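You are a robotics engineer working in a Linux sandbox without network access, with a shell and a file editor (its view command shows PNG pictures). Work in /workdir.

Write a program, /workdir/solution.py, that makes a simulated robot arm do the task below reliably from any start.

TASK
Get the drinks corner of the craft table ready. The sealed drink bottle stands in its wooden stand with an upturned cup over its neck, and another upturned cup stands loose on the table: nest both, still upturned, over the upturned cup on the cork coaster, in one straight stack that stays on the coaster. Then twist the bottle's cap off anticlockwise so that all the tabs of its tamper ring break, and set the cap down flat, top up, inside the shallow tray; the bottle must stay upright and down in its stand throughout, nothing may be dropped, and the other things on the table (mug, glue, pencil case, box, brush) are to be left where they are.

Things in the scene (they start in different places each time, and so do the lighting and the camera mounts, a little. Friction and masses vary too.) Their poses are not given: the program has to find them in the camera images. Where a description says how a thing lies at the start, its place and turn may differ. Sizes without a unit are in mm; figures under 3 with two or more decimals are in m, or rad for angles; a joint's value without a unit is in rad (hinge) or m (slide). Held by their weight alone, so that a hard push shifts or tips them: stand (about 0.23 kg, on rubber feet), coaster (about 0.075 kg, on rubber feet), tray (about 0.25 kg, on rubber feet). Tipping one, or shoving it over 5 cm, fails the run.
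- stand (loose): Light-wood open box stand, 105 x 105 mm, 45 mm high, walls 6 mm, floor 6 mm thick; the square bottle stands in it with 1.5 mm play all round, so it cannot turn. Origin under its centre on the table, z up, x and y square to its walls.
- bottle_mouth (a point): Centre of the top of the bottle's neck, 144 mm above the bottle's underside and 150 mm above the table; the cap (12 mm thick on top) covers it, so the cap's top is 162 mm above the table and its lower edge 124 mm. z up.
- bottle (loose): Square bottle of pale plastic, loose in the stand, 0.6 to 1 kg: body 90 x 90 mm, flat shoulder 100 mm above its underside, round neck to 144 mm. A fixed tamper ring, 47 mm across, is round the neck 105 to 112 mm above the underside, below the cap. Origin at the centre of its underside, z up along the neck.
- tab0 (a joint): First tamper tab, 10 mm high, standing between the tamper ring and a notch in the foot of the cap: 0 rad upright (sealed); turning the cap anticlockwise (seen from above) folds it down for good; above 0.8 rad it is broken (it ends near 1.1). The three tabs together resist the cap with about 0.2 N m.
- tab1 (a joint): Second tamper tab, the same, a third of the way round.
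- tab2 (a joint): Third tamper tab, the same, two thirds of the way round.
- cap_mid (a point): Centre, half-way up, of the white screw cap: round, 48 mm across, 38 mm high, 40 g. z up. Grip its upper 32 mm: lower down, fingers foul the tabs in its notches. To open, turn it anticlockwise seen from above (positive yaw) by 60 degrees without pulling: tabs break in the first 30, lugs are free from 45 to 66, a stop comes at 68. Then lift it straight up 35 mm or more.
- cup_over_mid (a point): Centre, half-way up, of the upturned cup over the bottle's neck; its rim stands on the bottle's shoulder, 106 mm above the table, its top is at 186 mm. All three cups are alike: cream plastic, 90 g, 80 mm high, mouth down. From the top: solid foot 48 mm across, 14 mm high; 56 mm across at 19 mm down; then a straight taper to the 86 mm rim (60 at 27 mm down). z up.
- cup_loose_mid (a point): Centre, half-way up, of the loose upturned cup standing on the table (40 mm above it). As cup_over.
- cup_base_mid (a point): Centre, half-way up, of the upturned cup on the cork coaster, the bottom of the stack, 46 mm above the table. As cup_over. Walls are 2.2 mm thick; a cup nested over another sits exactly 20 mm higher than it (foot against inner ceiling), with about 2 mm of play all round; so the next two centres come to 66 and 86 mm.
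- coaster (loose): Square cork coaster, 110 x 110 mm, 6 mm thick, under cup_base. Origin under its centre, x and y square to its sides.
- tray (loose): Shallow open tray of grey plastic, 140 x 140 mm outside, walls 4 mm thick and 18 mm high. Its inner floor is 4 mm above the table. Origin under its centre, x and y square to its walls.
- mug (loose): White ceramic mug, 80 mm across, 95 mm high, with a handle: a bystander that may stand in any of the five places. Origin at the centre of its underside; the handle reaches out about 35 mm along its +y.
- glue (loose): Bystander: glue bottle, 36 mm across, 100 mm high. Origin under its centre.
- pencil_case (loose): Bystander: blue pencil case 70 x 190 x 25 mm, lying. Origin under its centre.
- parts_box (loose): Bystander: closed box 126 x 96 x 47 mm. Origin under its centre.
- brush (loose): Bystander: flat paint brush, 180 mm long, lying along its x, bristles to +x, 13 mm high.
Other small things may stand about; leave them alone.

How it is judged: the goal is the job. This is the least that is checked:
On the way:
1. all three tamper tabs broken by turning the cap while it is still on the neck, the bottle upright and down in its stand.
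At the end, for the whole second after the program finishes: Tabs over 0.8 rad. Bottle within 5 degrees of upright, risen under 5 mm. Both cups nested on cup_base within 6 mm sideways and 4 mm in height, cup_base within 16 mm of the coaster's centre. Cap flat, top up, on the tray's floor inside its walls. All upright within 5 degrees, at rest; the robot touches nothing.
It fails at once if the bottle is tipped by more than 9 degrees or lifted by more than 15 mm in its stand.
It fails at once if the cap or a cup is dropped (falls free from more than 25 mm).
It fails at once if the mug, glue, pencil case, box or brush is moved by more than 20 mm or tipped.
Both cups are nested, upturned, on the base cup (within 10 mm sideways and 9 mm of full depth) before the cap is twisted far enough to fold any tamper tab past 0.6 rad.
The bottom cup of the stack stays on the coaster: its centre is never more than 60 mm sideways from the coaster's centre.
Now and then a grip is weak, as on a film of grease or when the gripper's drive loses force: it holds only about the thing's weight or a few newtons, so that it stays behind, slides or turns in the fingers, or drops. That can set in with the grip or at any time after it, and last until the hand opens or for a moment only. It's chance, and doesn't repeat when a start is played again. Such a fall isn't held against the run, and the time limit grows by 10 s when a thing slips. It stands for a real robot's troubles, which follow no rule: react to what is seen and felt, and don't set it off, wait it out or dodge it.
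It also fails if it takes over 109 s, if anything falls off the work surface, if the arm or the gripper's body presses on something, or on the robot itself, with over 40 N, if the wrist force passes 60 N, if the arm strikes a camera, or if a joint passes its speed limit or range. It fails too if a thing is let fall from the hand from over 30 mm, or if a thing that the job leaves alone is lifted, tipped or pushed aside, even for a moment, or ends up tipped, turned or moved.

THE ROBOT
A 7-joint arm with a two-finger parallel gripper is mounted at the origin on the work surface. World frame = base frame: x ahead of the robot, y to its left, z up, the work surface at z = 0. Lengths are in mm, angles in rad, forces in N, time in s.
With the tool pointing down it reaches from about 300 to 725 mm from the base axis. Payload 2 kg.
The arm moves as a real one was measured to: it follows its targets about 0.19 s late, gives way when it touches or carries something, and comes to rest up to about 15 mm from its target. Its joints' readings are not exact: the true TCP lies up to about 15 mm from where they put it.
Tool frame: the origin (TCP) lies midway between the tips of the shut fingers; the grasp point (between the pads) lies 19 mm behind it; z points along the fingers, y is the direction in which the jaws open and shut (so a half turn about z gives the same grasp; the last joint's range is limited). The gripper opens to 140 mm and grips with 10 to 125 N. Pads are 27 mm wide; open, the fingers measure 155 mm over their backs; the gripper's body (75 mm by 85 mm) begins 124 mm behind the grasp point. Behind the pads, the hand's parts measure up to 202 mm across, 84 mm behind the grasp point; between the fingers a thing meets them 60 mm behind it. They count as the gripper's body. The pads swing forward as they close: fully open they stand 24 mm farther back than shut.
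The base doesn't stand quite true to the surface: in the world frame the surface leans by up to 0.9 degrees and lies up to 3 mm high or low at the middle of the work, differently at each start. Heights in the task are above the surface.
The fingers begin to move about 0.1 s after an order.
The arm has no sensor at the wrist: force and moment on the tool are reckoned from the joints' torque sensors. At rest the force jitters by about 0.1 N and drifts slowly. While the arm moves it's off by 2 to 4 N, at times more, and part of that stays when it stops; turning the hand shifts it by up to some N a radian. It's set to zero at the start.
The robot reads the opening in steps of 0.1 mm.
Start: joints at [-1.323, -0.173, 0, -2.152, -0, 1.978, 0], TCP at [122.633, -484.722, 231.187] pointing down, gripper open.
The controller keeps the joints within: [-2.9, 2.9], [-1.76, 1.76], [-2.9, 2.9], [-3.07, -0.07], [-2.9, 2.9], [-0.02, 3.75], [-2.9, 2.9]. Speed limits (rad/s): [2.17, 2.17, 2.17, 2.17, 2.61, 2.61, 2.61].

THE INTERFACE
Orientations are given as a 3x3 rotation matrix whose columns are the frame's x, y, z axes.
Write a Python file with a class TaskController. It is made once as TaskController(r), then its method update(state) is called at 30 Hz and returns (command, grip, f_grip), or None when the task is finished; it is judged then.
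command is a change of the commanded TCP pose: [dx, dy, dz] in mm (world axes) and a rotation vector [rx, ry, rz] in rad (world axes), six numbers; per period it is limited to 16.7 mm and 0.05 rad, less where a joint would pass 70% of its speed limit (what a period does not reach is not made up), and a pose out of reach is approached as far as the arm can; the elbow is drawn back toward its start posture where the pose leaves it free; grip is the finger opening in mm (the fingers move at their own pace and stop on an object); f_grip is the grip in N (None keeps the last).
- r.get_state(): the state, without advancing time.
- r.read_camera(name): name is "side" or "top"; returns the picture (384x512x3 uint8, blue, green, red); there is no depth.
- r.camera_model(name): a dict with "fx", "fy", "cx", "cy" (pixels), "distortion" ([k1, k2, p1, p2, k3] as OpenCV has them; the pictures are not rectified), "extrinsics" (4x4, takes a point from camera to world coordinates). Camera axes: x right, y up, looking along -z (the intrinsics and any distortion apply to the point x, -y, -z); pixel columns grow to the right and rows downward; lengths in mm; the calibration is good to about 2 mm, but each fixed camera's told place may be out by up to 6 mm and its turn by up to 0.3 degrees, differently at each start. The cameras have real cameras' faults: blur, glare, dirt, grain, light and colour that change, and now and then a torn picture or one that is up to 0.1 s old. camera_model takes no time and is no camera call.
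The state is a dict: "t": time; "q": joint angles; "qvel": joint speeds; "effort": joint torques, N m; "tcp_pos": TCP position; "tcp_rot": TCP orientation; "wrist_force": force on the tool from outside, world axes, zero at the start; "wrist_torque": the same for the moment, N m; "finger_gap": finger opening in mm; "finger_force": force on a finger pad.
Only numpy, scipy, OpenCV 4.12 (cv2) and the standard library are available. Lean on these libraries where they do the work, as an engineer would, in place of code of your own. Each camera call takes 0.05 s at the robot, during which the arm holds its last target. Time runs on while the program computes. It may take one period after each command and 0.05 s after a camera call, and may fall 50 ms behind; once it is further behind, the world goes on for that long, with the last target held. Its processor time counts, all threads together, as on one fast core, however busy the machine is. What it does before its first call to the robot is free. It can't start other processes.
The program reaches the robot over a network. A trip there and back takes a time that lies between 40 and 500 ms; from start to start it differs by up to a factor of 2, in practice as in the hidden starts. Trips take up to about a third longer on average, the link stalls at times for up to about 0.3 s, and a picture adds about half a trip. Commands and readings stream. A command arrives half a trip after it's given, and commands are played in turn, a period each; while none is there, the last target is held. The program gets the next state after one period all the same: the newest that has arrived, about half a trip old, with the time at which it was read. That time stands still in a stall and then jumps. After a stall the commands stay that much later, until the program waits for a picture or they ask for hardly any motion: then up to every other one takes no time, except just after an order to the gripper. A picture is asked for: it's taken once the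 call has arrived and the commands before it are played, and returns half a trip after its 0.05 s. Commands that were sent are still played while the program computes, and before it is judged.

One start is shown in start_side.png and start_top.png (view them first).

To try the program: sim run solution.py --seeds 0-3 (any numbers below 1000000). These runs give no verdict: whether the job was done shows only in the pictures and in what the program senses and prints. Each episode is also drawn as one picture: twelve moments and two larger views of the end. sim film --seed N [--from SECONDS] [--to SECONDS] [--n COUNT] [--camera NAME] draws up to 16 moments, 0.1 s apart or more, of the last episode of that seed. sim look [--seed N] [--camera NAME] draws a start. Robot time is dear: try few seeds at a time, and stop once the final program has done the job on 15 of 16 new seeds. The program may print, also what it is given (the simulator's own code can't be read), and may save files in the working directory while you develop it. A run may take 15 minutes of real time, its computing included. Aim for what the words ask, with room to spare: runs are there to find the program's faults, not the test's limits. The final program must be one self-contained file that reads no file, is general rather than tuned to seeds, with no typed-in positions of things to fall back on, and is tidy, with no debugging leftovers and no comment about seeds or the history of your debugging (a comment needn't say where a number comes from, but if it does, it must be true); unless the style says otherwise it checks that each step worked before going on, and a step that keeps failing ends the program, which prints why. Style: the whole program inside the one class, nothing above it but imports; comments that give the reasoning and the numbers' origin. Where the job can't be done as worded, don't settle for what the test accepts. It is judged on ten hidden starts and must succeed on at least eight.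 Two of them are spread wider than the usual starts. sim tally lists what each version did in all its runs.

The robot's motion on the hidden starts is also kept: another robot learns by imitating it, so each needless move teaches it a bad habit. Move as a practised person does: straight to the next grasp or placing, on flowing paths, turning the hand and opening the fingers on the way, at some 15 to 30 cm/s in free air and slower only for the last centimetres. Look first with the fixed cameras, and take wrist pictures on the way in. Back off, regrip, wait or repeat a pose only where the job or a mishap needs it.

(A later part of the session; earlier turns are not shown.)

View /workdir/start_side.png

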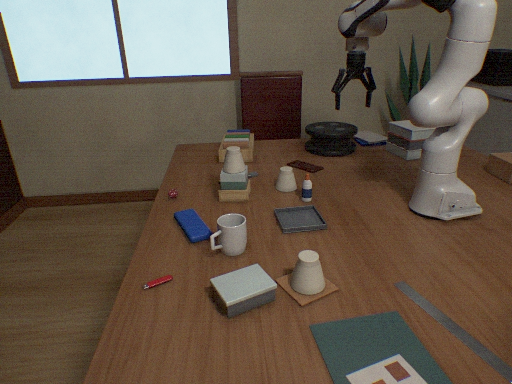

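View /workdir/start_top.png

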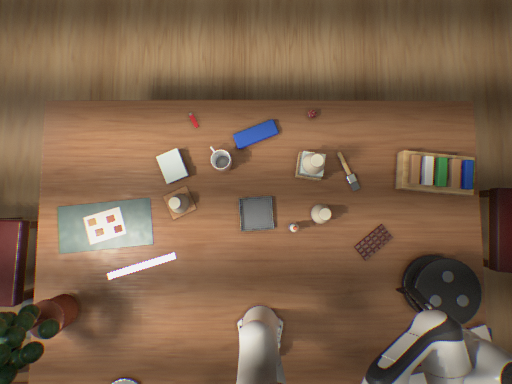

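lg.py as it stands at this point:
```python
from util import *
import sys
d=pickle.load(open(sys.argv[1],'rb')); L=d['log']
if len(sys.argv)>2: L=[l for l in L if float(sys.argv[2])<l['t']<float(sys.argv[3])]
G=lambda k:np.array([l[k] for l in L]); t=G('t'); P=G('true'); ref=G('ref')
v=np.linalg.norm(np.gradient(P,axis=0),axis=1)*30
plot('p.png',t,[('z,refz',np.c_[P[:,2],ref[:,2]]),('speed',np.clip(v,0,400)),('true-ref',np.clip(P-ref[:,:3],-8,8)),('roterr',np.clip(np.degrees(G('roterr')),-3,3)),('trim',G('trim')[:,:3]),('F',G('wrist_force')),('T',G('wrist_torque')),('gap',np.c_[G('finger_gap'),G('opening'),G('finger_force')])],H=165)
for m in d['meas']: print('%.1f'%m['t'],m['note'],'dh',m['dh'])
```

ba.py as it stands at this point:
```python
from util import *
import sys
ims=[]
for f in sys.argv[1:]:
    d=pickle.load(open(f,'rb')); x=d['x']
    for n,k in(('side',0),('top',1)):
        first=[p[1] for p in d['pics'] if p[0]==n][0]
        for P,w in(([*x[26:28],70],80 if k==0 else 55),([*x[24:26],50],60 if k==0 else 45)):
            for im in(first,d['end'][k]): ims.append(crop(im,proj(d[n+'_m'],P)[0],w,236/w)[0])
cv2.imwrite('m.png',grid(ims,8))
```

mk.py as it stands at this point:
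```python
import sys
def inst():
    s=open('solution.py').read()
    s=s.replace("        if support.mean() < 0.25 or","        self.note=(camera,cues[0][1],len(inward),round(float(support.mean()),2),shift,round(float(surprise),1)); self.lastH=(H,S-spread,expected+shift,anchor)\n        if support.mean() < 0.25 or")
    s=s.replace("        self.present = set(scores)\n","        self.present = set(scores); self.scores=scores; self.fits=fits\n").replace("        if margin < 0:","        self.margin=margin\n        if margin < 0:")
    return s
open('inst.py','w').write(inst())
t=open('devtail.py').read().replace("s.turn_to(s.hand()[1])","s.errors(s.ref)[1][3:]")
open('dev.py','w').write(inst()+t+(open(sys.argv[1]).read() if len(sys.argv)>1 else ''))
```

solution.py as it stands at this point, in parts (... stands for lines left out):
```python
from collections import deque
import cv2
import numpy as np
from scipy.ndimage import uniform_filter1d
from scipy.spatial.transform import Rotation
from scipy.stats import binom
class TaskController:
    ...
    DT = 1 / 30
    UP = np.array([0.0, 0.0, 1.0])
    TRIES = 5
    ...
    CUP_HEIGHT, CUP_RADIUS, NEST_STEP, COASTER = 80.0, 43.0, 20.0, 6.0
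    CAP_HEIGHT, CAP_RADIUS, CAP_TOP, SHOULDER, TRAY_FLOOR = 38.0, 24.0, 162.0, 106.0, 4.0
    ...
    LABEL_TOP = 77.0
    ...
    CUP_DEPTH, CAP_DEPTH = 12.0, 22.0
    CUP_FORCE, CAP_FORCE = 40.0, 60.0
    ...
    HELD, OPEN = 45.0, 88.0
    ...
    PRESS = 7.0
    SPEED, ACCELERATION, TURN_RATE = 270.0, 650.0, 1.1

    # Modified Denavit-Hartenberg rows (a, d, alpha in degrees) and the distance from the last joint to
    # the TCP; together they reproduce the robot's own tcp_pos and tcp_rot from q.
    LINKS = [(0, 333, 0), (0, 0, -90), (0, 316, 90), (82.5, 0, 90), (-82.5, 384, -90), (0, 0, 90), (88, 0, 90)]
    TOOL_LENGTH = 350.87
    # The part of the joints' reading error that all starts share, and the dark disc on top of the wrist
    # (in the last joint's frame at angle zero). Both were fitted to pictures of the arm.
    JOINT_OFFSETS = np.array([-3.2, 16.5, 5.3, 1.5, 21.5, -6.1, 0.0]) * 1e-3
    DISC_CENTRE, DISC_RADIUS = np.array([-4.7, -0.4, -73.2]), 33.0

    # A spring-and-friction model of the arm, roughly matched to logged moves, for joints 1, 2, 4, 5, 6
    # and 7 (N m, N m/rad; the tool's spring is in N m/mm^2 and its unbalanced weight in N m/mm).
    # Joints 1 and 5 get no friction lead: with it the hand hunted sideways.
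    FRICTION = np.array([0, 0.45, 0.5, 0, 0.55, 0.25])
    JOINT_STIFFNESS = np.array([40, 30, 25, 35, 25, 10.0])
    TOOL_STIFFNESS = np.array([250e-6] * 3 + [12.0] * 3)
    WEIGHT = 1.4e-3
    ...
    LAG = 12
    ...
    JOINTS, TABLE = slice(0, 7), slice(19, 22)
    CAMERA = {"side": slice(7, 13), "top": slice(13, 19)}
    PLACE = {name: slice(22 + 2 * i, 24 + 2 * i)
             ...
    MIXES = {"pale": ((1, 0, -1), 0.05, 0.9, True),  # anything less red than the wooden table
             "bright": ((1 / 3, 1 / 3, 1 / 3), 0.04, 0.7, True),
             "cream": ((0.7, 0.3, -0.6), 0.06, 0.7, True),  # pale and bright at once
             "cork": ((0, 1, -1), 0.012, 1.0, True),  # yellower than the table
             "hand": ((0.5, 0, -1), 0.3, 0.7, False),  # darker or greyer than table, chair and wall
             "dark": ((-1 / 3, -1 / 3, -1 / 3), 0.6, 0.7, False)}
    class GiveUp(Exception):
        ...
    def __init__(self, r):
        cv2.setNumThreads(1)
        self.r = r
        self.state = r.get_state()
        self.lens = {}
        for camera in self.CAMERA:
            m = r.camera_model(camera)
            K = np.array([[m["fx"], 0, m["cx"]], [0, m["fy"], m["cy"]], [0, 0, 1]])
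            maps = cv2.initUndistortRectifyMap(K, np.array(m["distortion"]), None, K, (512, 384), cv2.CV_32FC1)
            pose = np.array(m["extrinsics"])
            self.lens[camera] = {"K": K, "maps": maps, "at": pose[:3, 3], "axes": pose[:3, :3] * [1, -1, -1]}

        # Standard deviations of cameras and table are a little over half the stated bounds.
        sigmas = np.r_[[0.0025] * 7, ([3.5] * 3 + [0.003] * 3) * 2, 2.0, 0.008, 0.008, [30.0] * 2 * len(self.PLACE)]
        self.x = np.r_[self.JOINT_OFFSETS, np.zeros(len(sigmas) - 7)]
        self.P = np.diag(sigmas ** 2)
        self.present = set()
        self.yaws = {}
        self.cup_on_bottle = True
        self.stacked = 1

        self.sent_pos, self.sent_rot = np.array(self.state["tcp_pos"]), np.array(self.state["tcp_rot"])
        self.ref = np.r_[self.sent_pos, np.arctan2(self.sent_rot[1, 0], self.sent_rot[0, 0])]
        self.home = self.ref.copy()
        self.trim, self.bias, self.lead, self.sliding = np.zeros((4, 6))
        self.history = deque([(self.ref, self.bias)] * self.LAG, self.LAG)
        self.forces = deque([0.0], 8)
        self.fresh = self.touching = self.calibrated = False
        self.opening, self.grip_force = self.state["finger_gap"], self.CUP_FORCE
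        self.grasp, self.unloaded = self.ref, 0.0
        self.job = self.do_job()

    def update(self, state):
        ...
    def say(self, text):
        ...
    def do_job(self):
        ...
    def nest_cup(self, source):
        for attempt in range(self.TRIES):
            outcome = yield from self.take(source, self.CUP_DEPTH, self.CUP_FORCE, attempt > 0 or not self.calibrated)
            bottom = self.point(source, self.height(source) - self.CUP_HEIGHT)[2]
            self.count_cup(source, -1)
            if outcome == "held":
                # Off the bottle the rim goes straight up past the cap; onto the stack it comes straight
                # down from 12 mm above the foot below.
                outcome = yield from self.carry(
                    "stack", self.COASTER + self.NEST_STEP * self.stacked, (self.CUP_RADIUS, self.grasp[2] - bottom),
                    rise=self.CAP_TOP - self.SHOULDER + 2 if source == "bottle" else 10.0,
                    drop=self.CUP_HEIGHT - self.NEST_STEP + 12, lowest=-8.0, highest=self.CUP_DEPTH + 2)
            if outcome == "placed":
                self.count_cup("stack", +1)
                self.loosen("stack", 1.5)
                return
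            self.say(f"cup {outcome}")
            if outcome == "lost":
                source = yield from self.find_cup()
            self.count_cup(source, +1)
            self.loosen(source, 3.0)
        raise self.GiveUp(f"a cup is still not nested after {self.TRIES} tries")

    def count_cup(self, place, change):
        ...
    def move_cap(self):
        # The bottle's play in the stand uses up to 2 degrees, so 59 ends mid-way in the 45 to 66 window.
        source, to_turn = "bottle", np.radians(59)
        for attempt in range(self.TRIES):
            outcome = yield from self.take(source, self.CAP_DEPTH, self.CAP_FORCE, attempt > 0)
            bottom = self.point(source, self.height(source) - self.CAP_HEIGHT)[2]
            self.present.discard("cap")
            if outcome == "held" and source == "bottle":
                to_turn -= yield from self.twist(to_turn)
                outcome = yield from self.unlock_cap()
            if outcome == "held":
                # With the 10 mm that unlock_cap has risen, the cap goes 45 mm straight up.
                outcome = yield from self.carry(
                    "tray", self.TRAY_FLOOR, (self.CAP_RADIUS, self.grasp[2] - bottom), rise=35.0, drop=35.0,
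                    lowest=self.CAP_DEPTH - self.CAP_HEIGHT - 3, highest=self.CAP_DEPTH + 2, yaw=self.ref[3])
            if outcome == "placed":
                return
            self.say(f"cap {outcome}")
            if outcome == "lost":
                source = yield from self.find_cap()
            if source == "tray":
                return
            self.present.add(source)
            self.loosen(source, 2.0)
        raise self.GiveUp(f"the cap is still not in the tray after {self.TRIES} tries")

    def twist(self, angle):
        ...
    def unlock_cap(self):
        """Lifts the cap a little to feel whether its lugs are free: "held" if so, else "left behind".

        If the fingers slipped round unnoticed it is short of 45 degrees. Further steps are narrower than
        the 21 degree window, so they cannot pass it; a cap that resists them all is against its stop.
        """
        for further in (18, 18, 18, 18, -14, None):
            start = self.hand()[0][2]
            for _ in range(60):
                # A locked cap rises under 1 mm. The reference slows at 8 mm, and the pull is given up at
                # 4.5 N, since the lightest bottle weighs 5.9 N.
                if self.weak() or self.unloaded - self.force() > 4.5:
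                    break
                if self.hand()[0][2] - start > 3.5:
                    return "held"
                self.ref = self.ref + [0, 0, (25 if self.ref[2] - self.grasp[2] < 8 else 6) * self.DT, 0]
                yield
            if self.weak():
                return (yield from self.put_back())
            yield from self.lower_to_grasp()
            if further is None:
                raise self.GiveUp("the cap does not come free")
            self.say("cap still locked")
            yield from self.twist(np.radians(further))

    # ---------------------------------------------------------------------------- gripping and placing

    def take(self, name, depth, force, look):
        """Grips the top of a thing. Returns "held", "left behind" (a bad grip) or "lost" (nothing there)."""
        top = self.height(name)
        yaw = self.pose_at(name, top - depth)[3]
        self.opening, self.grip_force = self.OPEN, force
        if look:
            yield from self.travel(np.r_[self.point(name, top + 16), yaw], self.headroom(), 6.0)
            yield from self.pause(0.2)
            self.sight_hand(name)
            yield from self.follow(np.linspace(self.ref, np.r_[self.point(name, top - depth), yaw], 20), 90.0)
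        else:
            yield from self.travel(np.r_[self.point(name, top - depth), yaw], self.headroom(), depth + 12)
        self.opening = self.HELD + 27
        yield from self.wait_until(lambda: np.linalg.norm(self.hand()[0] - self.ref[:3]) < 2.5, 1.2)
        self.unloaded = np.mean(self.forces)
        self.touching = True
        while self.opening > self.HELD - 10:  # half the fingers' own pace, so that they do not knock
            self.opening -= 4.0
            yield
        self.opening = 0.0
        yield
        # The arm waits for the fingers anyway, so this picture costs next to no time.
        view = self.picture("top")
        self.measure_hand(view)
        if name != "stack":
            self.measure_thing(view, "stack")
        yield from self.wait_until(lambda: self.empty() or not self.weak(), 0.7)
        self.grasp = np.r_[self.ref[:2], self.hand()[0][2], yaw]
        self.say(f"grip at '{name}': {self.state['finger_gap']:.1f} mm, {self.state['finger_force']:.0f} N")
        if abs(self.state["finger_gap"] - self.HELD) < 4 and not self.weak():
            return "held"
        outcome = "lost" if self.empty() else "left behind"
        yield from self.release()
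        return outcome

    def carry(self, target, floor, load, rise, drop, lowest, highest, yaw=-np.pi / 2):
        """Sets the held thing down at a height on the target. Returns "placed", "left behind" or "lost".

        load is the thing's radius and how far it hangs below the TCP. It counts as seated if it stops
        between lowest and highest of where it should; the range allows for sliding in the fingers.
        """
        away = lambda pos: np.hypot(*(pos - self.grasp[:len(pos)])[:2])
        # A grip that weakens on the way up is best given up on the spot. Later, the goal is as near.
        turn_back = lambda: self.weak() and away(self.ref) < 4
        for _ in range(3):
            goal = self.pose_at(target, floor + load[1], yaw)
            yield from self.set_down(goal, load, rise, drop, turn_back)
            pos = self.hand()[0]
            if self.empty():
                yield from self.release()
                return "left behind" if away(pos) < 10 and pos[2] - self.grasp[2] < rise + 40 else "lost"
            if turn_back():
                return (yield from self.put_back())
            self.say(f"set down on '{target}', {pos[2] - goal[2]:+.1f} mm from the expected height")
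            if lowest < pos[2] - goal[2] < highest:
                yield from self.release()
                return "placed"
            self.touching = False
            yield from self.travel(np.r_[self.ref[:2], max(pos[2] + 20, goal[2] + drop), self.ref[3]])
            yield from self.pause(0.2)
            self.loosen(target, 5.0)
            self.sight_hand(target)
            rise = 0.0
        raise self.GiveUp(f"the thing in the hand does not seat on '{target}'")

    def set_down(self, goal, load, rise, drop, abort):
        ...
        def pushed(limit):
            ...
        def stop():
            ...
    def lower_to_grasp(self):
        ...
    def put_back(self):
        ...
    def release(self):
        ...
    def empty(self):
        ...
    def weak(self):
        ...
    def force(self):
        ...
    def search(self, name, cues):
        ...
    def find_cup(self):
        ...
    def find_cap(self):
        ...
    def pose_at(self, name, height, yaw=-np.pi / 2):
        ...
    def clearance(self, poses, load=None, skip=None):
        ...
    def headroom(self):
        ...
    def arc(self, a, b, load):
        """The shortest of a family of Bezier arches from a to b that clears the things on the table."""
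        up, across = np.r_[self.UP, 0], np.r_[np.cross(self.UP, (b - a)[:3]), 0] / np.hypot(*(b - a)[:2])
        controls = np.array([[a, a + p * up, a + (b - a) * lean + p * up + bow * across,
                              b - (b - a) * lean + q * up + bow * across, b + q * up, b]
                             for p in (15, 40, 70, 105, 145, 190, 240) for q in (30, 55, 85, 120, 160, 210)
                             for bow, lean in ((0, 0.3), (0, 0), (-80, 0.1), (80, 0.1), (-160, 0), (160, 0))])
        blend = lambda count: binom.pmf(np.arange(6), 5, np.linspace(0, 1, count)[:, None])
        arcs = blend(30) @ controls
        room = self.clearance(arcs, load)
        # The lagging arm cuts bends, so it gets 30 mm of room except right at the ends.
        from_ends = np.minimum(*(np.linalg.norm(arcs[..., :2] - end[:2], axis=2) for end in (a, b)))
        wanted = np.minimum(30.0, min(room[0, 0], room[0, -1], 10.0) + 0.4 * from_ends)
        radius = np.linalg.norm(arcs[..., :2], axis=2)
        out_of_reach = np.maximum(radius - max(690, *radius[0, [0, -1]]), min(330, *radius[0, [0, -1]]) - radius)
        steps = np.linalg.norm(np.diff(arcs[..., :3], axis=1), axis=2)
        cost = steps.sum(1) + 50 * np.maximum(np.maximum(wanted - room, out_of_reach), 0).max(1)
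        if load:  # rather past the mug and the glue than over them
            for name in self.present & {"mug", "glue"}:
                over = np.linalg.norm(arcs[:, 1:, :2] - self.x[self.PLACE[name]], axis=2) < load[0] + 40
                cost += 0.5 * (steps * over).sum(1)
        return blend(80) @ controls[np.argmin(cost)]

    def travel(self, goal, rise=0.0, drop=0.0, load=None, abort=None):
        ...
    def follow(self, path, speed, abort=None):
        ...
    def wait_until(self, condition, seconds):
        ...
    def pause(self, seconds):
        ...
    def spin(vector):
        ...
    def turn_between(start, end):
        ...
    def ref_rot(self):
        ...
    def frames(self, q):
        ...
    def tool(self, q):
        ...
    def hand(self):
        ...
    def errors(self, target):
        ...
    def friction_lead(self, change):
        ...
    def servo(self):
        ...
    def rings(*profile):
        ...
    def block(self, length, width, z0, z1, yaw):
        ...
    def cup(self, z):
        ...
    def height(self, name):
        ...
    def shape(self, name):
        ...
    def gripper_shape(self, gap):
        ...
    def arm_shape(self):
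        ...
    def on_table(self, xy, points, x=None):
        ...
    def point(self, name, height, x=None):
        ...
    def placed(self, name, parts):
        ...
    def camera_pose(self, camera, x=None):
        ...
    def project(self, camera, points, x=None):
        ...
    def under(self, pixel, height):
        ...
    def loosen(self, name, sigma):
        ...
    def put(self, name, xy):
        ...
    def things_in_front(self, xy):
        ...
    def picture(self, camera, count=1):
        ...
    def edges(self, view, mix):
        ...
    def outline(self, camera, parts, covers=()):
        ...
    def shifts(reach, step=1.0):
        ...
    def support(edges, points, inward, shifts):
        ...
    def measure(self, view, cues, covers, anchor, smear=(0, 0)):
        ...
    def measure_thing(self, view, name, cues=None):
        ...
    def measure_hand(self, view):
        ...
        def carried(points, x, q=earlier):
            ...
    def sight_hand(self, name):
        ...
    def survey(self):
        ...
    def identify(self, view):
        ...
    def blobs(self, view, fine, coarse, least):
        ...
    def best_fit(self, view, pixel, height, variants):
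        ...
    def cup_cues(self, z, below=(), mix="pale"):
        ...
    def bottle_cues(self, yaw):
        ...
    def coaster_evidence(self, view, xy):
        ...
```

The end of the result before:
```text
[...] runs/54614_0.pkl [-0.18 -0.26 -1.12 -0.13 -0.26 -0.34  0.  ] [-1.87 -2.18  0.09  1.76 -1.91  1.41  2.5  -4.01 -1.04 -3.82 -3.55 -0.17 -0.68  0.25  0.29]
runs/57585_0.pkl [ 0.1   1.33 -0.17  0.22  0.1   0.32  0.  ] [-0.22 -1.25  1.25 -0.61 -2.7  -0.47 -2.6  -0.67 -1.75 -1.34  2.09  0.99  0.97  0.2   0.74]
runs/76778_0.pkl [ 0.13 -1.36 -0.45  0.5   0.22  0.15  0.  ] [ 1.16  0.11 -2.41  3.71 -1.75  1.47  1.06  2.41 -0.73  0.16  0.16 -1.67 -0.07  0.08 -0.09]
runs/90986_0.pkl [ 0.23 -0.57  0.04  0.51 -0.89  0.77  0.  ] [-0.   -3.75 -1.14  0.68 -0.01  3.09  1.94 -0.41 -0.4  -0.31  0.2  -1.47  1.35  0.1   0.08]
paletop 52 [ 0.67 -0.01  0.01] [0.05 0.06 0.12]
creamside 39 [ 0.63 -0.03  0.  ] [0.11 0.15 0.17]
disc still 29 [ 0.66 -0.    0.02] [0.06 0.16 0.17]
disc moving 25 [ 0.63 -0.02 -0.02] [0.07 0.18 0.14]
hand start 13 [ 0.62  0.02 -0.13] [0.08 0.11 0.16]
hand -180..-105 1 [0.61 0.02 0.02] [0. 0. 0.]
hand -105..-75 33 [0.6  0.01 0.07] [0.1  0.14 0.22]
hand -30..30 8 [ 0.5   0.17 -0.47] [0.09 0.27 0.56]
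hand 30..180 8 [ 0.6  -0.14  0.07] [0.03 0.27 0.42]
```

```bash
cd /workdir; sed -i 's/\[-3.2, 16.5, 5.3, 1.5, 21.5, -6.1, 0.0\]/[1.0, 9.6, 0.5, 0.8, 17.5, -14.4, 0.0]/; s/\[-4.7, -0.4, -73.2\]/[-1.8, 0.2, -70.3]/; s/\[0.0025\] \* 7/[0.002] * 7/' solution.py; python3 lg.py runs/50985_0.pkl >/dev/null; cp p.png p0.png; python3 lg.py runs/90986_0.pkl | tail -9; python3 ba.py runs/50985_0.pkl runs/90986_0.pkl runs/29183_0.pkl runs/76778_0.pkl
```

View /workdir/p.png

View /workdir/p0.png

View /workdir/m.png

```text
5.5 ('top', 'dark', 79, 0.75, array([-1.56, -1.38]), 3.9) dh [ 0.33 -0.28  0.56]
5.7 ('side', 'hand', 425, 0.71, array([ 0.  , -0.19]), 0.1) dh [ 0.11 -0.05  0.23]
5.7 ('side', 'cream', 105, 0.59, array([-0.25,  0.  ]), 0.4) dh [-0.05  0.02 -0.05]
7.4 ('top', 'dark', 77, 0.74, array([ 0. , -0.5]), 1.6) dh [-0.17 -0.12 -0.07]
7.4 ('top', 'pale', 87, 0.62, array([ 0.19, -0.06]), 0.2) dh [0.03 0.02 0.04]
15.6 ('top', 'dark', 92, 0.65, array([0.38, 0.75]), 1.9) dh [-0.4   0.64  0.2 ]
15.6 ('top', 'pale', 152, 0.61, array([-0.19,  0.5 ]), 1.1) dh [-0.04 -0.02 -0.02]
24.7 ('top', 'dark', 88, 0.62, array([0.38, 0.12]), 0.9) dh [-0.15  0.06 -0.09]
24.7 ('top', 'pale', 174, 0.57, array([-1.06,  0.  ]), 4.1) dh [-0.01 -0.01 -0.02]
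```

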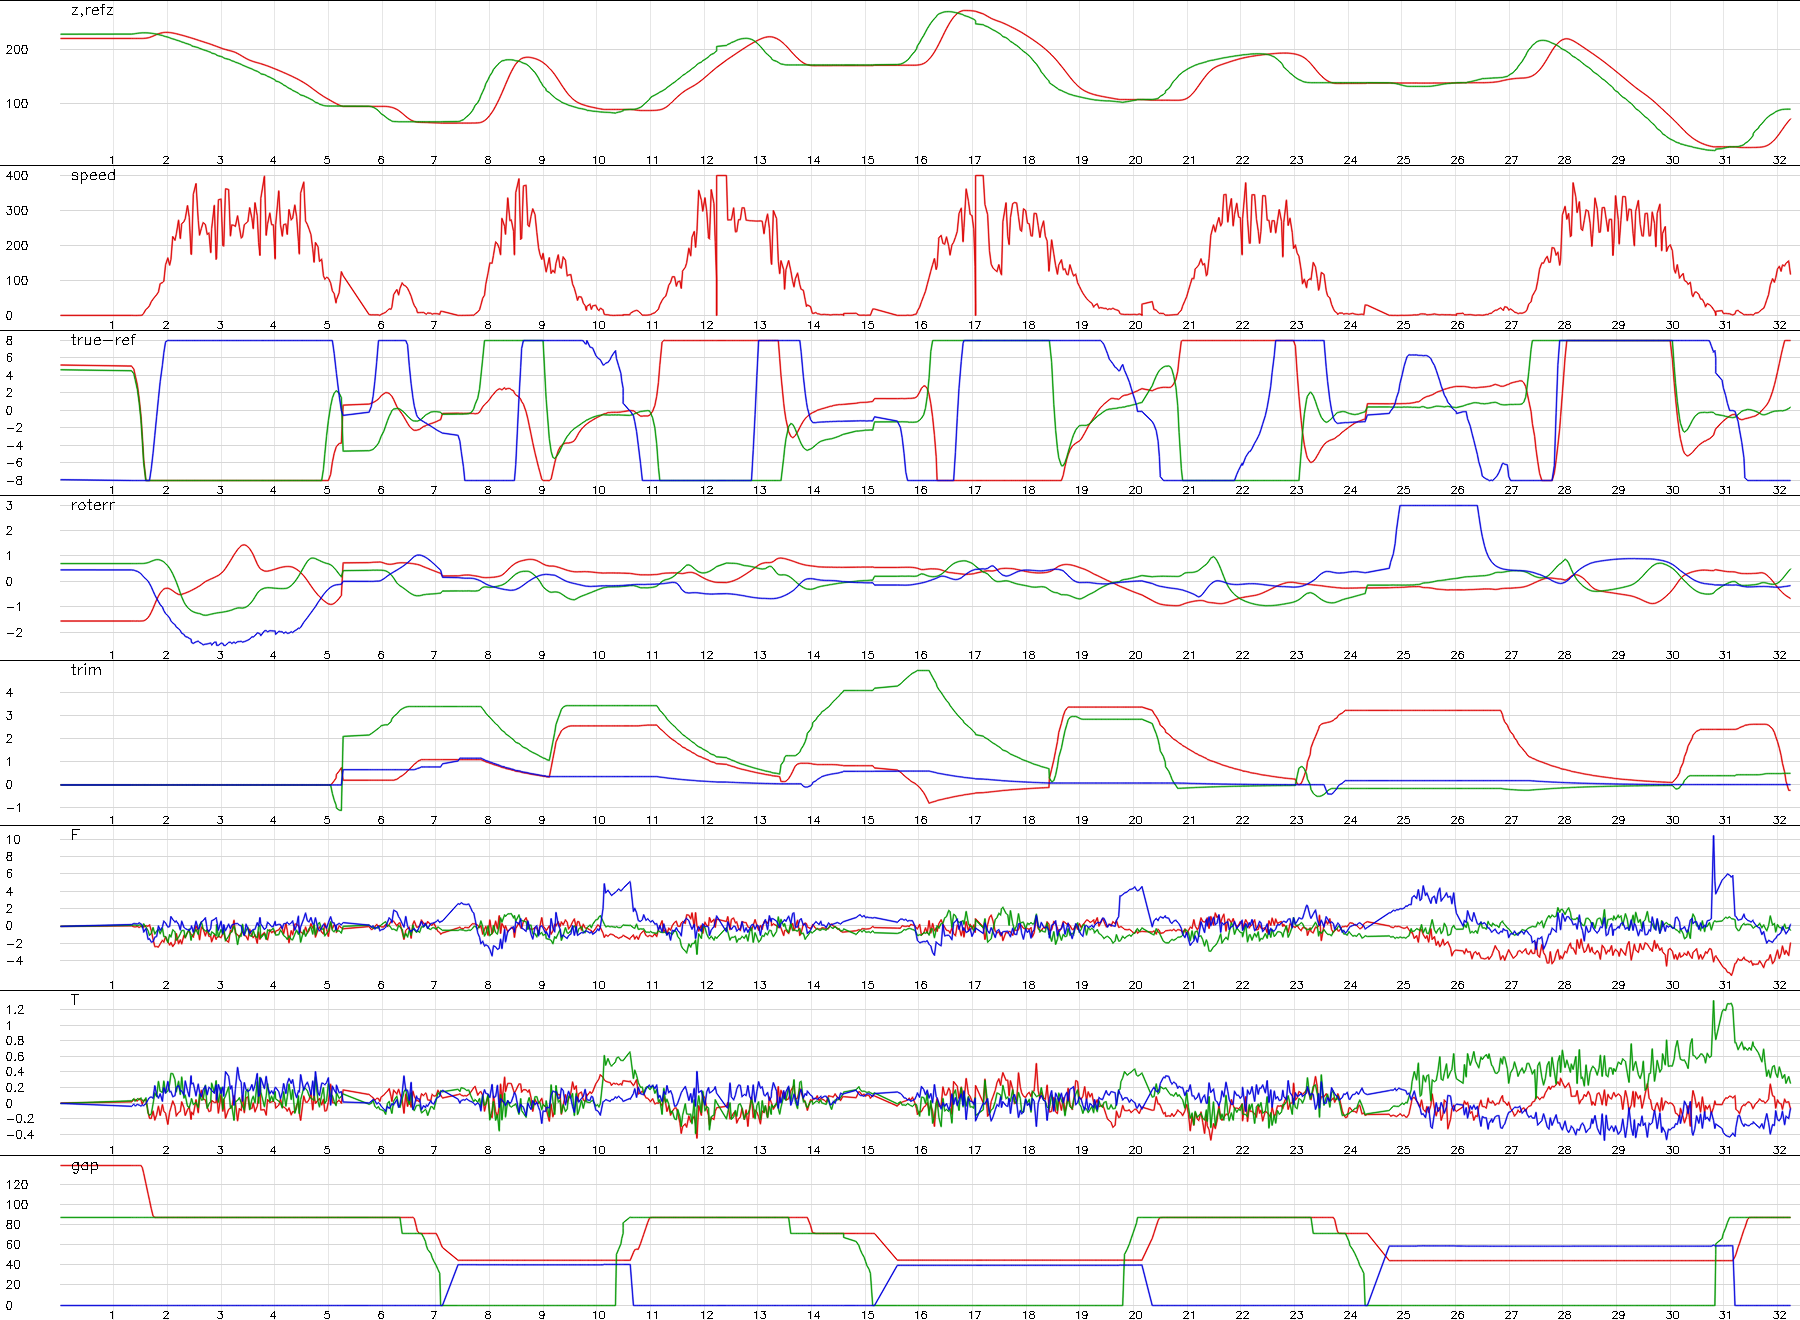

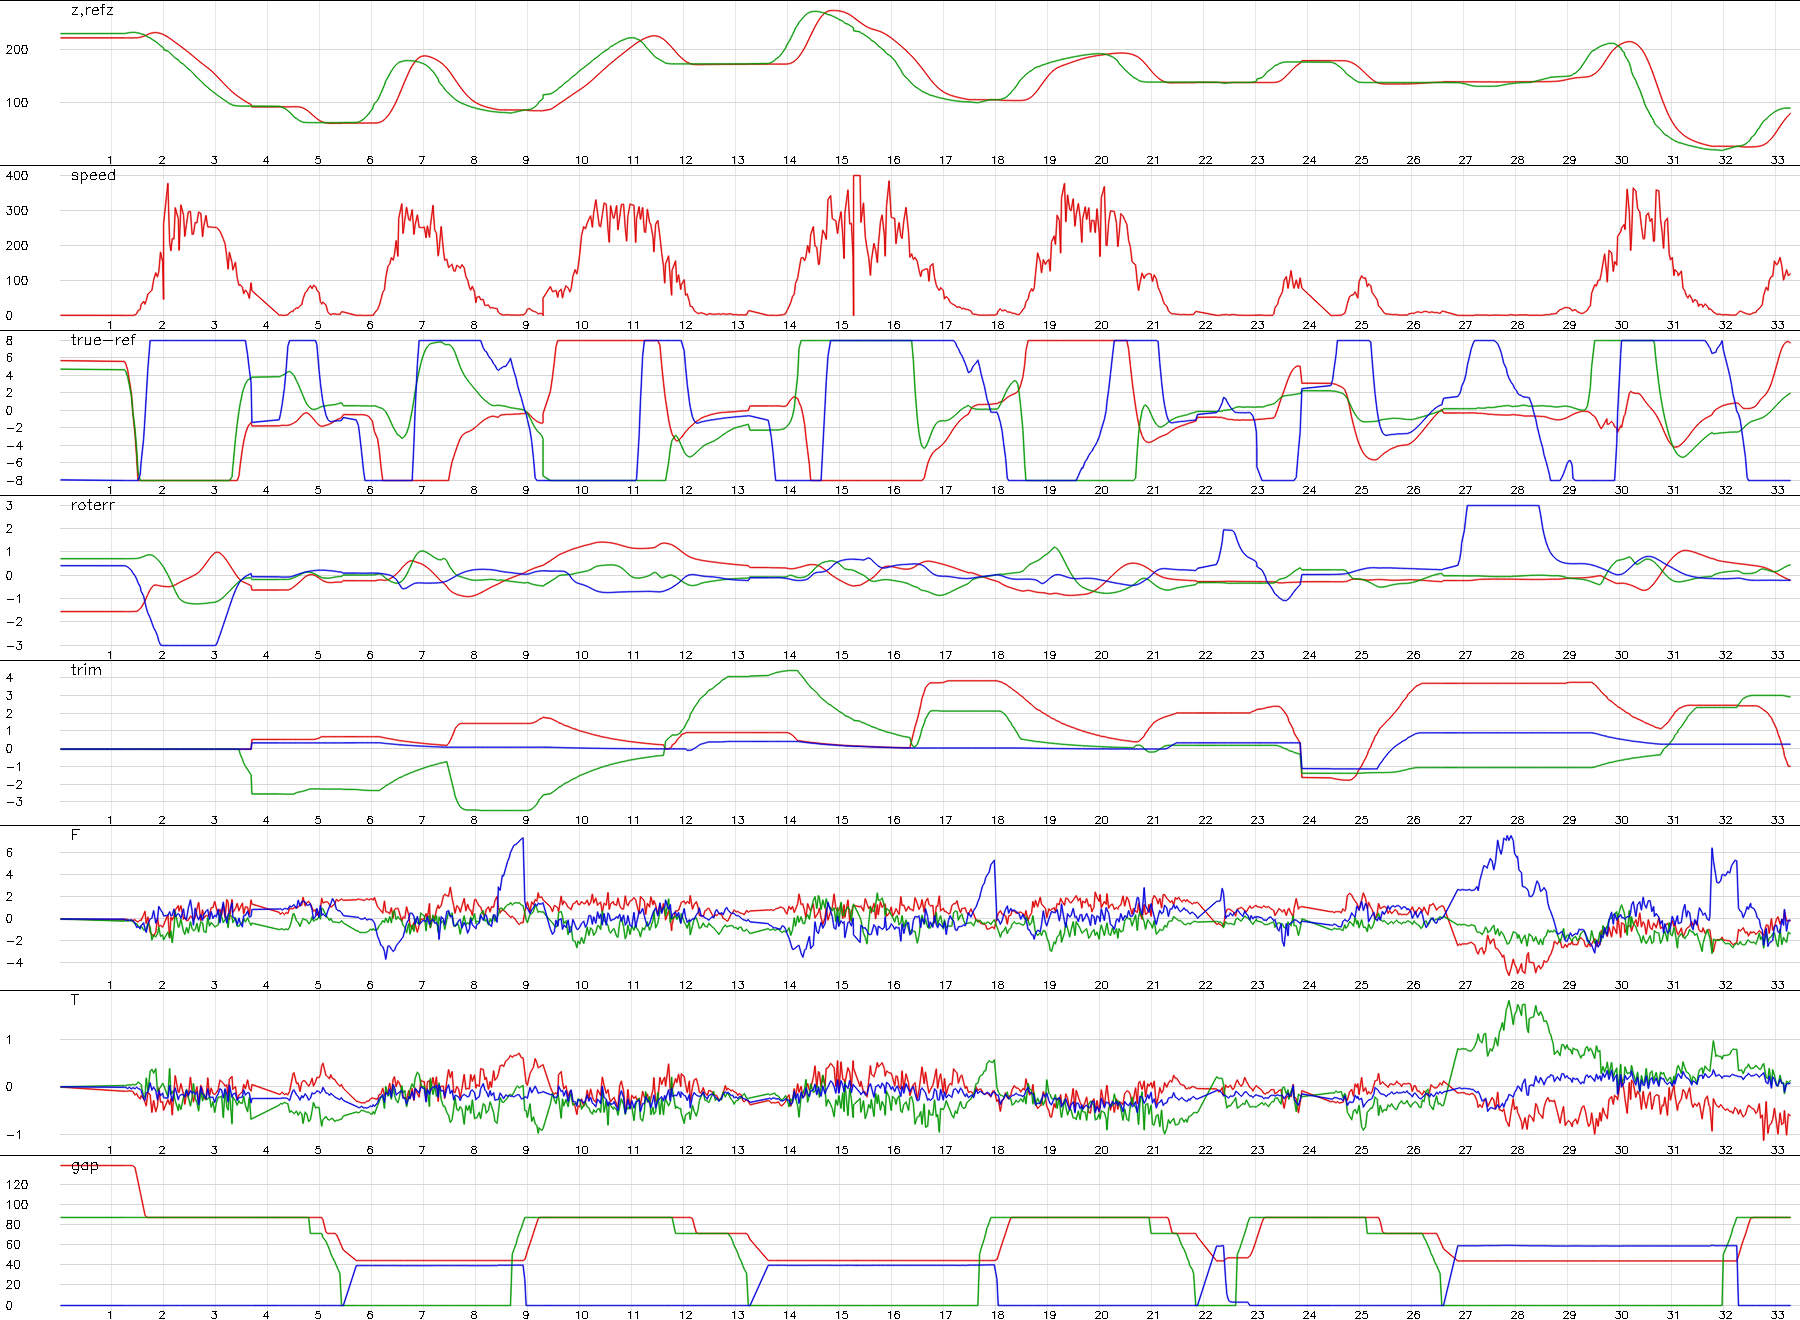

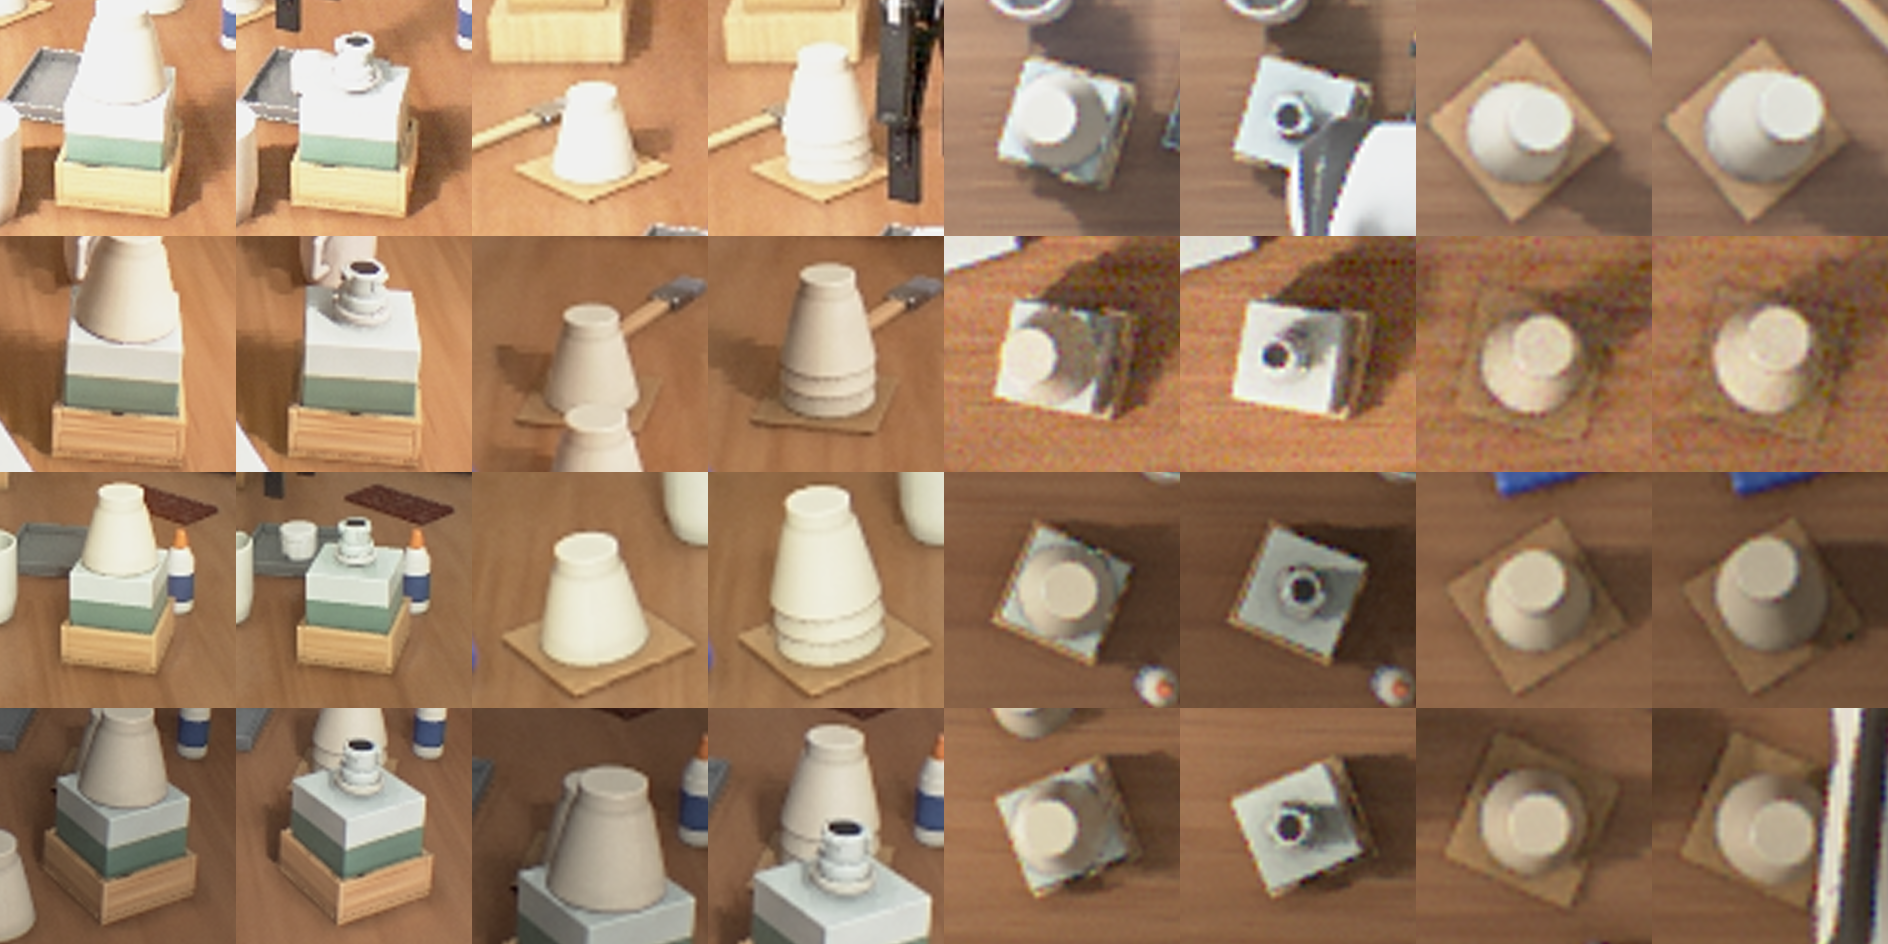

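```bash
cd /workdir; python3 - <<'E'
s=open('solution.py').read()
def R(a,b,n=1):
    global s
    assert s.count(a)>=1,a
    s=s.replace(a,b)
R('''        for attempt in range(self.TRIES):
            outcome = yield from self.take(source, self.CUP_DEPTH, self.CUP_FORCE, attempt > 0 or not self.calibrated)
''','''        look = not self.calibrated
        for _ in range(self.TRIES):
            outcome = yield from self.take(source, self.CUP_DEPTH, self.CUP_FORCE, 5.0, look)
''')
R('''            self.count_cup(source, +1)
''','''            self.count_cup(source, +1)
            look = outcome != "slipped"  # a thing that only slipped is still where it was
''')
R('''        source, to_turn = "bottle", np.radians(59)
        for attempt in range(self.TRIES):
            outcome = yield from self.take(source, self.CAP_DEPTH, self.CAP_FORCE, attempt > 0)
''','''        source, to_turn, look = "bottle", np.radians(59), not self.calibrated
        for _ in range(self.TRIES):
            outcome = yield from self.take(source, self.CAP_DEPTH, self.CAP_FORCE, 2.5, look)
''')
R('''            self.present.add(source)
''','''            self.present.add(source)
            look = outcome != "slipped"
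''')
R('''    def take(self, name, depth, force, look):
        """Grips the top of a thing. Returns "held", "left behind" (a bad grip) or "lost" (nothing there)."""
''','''    def take(self, name, depth, force, off_centre, look):
        """Grips the top of a thing. Returns "held", "slipped", "badly gripped" or "lost" (nothing there).

        The thing may be off_centre across the 27 mm pads: a cup does not mind, but the cap has to turn
        about the tool's axis. With look, the hand stops just above it to be measured.
        """
''')
R('''        yield from self.wait_until(lambda: np.linalg.norm(self.hand()[0] - self.ref[:3]) < 2.5, 1.2)
''','''        error = lambda: (self.hand()[0] - self.ref[:3]) @ self.ref_rot()
        yield from self.wait_until(lambda: np.all(np.abs(error()) < [off_centre, 2.5, 2.5]), 1.2)
''')
R('''        self.say(f"grip at''','''        self.off_centre = (self.hand()[0] - self.point(name, top)) @ self.ref_rot()[:, 0]
        self.say(f"grip at''')
R('''        if abs(self.state["finger_gap"] - self.HELD) < 4 and not self.weak():
            return "held"
        outcome = "lost" if self.empty() else "left behind"
''','''        if self.empty():
            outcome = "lost"
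        elif abs(self.state["finger_gap"] - self.HELD) > 4:
            outcome = "badly gripped"
        elif self.weak():
            outcome = "slipped"
        else:
            return "held"
''')
R('''            goal = self.pose_at(target, floor + load[1], yaw)
''','''            goal = self.pose_at(target, floor + load[1], yaw)
            goal[:2] += self.off_centre * np.array([np.cos(goal[3]), np.sin(goal[3])])
''')
R('"left behind"','"slipped"')
R("self.grasp, self.unloaded = self.ref, 0.0","self.grasp, self.off_centre, self.unloaded = self.ref, 0.0, 0.0")
R('''        self.ref = np.r_[self.sent_pos, np.arctan2(self.sent_rot[1, 0], self.sent_rot[0, 0])]
''','''        self.ref = np.r_[self.hand()[0], np.arctan2(self.sent_rot[1, 0], self.sent_rot[0, 0])]
''')
R('''        self.history = deque([(self.ref''','''        self.bias[:3] = self.sent_pos - self.ref[:3]
        self.history = deque([(self.ref''')
R("for p in (15, 40, 70,","for p in (10, 40, 70,")
open('solution.py','w').write(s)
E
cat > drop.py <<'E'

Log=TaskController
class TaskController(Log):
    # test only: lets go in mid-air once for a cup and once for the cap
    def __init__(s,r):
        Log.__init__(s,r); s.rng=np.random.default_rng(int(s.lens['top']['at'][0]*1000)); s.plan={('stack',int(s.rng.integers(1,3))):s.rng.uniform(.1,.9),('tray',3):s.rng.uniform(.1,.9)}; s.seg=None; s.k=0
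    def set_down(s,goal,load,*a):
        key=('tray' if load[0]<30 else 'stack',s.stacked); s.seg=(key,s.ref[:2].copy(),goal[:2].copy())
        yield from Log.set_down(s,goal,load,*a); s.seg=None
    def update(s,st):
        o=Log.update(s,st)
        if o is None: return o
        if s.seg and s.seg[0] in s.plan:
            key,a,b=s.seg; f=np.linalg.norm(s.hand()[0][:2]-a)/np.linalg.norm(b-a)
            if f>s.plan[key]-.2 and np.linalg.norm(s.ref[:2]-a)/np.linalg.norm(b-a)>s.plan[key]: s.say('TEST drop %s %.2f z %.0f'%(key,s.plan.pop(key),s.ref[2])); s.k=4
        if s.k: s.k-=1; return o[0],51.,o[2]
        return o
E
python3 mk.py drop.py; sim run dev.py --seeds 9-12
```

```text
seed 9: ran (86.31 s, 0.96 s of it while the program computed)
  peaks (forces smoothed over 0.04 s; joint_speed as a share of its limit): {'wrist_N': 8.06, 'joint_speed': 0.44}
  printed:
      6.5 s  grip at 'loose': 45.2 mm, 40 N
      7.9 s  TEST drop ('stack', 1) 0.65 z 169
      8.9 s  cup lost
     13.0 s  no cup stands on the table: it has fallen onto the stack or over
     18.7 s  grip at 'stack': 45.1 mm, 40 N
     19.4 s  set down on 'stack', -0.2 mm from the expected height
     23.6 s  grip at 'bottle': 45.1 mm, 40 N
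     27.1 s  set down on 'stack', -1.3 mm from the expected height
     31.5 s  grip at 'bottle': 44.7 mm, 59 N
     34.4 s  TEST drop ('tray', 3) 0.13 z 207
     35.4 s  cap lost
     40.5 s  no cap stands on the table: it is back on the neck or has fallen over
     46.5 s  grip at 'bottle': 31.6 mm, 59 N
     46.9 s  cap lost
     51.3 s  no cap stands on the table: it is back on the neck or has fallen over
     57.2 s  grip at 'bottle': 31.6 mm, 59 N
     57.8 s  cap lost
     62.5 s  no cap stands on the table: it is back on the neck or has fallen over
     68.5 s  grip at 'bottle': 31.5 mm, 59 N
     68.9 s  cap lost
     73.4 s  no cap stands on the table: it is back on the neck or has fallen over
     79.4 s  grip at 'bottle': 31.5 mm, 59 N
     79.8 s  cap lost
     84.2 s  no cap stands on the table: it is back on the neck or has fallen over
     84.2 s  stopped: the cap is still not in the tray after 5 tries
    log runs/62939_0.pkl
seed 10: ran (57.23 s, 0.69 s of it while the program computed)
  peaks (forces smoothed over 0.04 s; joint_speed as a share of its limit): {'wrist_N': 6.81, 'joint_speed': 0.46}
  printed:
      8.1 s  grip at 'loose': 45.1 mm, 40 N
     12.4 s  set down on 'stack', -0.8 mm from the expected height
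     16.7 s  grip at 'bottle': 45.1 mm, 41 N
     18.4 s  TEST drop ('stack', 2) 0.59 z 241
     19.5 s  cup lost
     29.1 s  grip at 'loose': 45.2 mm, 40 N
     32.3 s  set down on 'stack', -0.4 mm from the expected height
     36.7 s  grip at 'bottle': 44.7 mm, 60 N
     40.3 s  TEST drop ('tray', 3) 0.46 z 169
     41.4 s  cap lost
     51.1 s  grip at 'cap': 43.3 mm, 59 N
     53.7 s  set down on 'tray', +0.6 mm from the expected height
     55.1 s  finished
    log runs/89652_0.pkl
seed 11: ran (90.05 s, 0.95 s of it while the program computed)
  peaks (forces smoothed over 0.04 s; joint_speed as a share of its limit): {'wrist_N': 7.34, 'joint_speed': 0.43}
  printed:
      6.3 s  grip at 'loose': 45.2 mm, 40 N
      7.5 s  TEST drop ('stack', 1) 0.27 z 243
      8.7 s  cup lost
     17.8 s  grip at 'loose': 45.1 mm, 40 N
     22.1 s  set down on 'stack', -2.0 mm from the expected height
     26.4 s  grip at 'bottle': 45.0 mm, 40 N
     29.7 s  set down on 'stack', -3.2 mm from the expected height
     33.6 s  grip at 'bottle': 44.6 mm, 59 N
     37.7 s  TEST drop ('tray', 3) 0.58 z 112
     39.1 s  cap lost
     44.6 s  no cap stands on the table: it is back on the neck or has fallen over
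     50.6 s  grip at 'bottle': 31.5 mm, 59 N
     51.0 s  cap lost
     55.5 s  no cap stands on the table: it is back on the neck or has fallen over
     61.4 s  grip at 'bottle': 31.4 mm, 59 N
     61.8 s  cap lost
     66.4 s  no cap stands on the table: it is back on the neck or has fallen over
     72.3 s  grip at 'bottle': 31.5 mm, 59 N
     72.7 s  cap lost
     77.1 s  no cap stands on the table: it is back on the neck or has fallen over
     83.1 s  grip at 'bottle': 31.4 mm, 59 N
     83.5 s  cap lost
     87.9 s  no cap stands on the table: it is back on the neck or has fallen over
     87.9 s  stopped: the cap is still not in the tray after 5 tries
    log runs/39290_0.pkl
seed 12: ran (46.18 s, 0.95 s of it while the program computed)
  peaks (forces smoothed over 0.04 s; joint_speed as a share of its limit): {'wrist_N': 3.16, 'joint_speed': 0.28}
  printed:
      6.6 s  grip at 'loose': 45.2 mm, 41 N
      7.9 s  TEST drop ('stack', 1) 0.48 z 184
      8.9 s  cup lost
     11.9 s  no cup stands on the table: it has fallen onto the stack or over
     16.5 s  grip at 'stack': 20.1 mm, 0 N
     17.0 s  cup lost
     20.0 s  no cup stands on the table: it has fallen onto the stack or over
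     24.5 s  grip at 'stack': 22.1 mm, 0 N
     25.0 s  cup lost
     27.9 s  no cup stands on the table: it has fallen onto the stack or over
     32.8 s  grip at 'stack': 0.0 mm, 0 N
     33.3 s  cup lost
     36.3 s  no cup stands on the table: it has fallen onto the stack or over
     40.7 s  grip at 'stack': 26.1 mm, 0 N
     41.2 s  cup lost
     44.1 s  no cup stands on the table: it has fallen onto the stack or over
     44.1 s  stopped: a cup is still not nested after 5 tries
    log runs/45834_0.pkl
seed 9 drawn, picture: /workdir/pics/film_32_9.png
seed 10 drawn, picture: /workdir/pics/film_32_10.png
seed 11 drawn, picture: /workdir/pics/film_32_11.png
seed 12 drawn, picture: /workdir/pics/film_32_12.png
4 run
```

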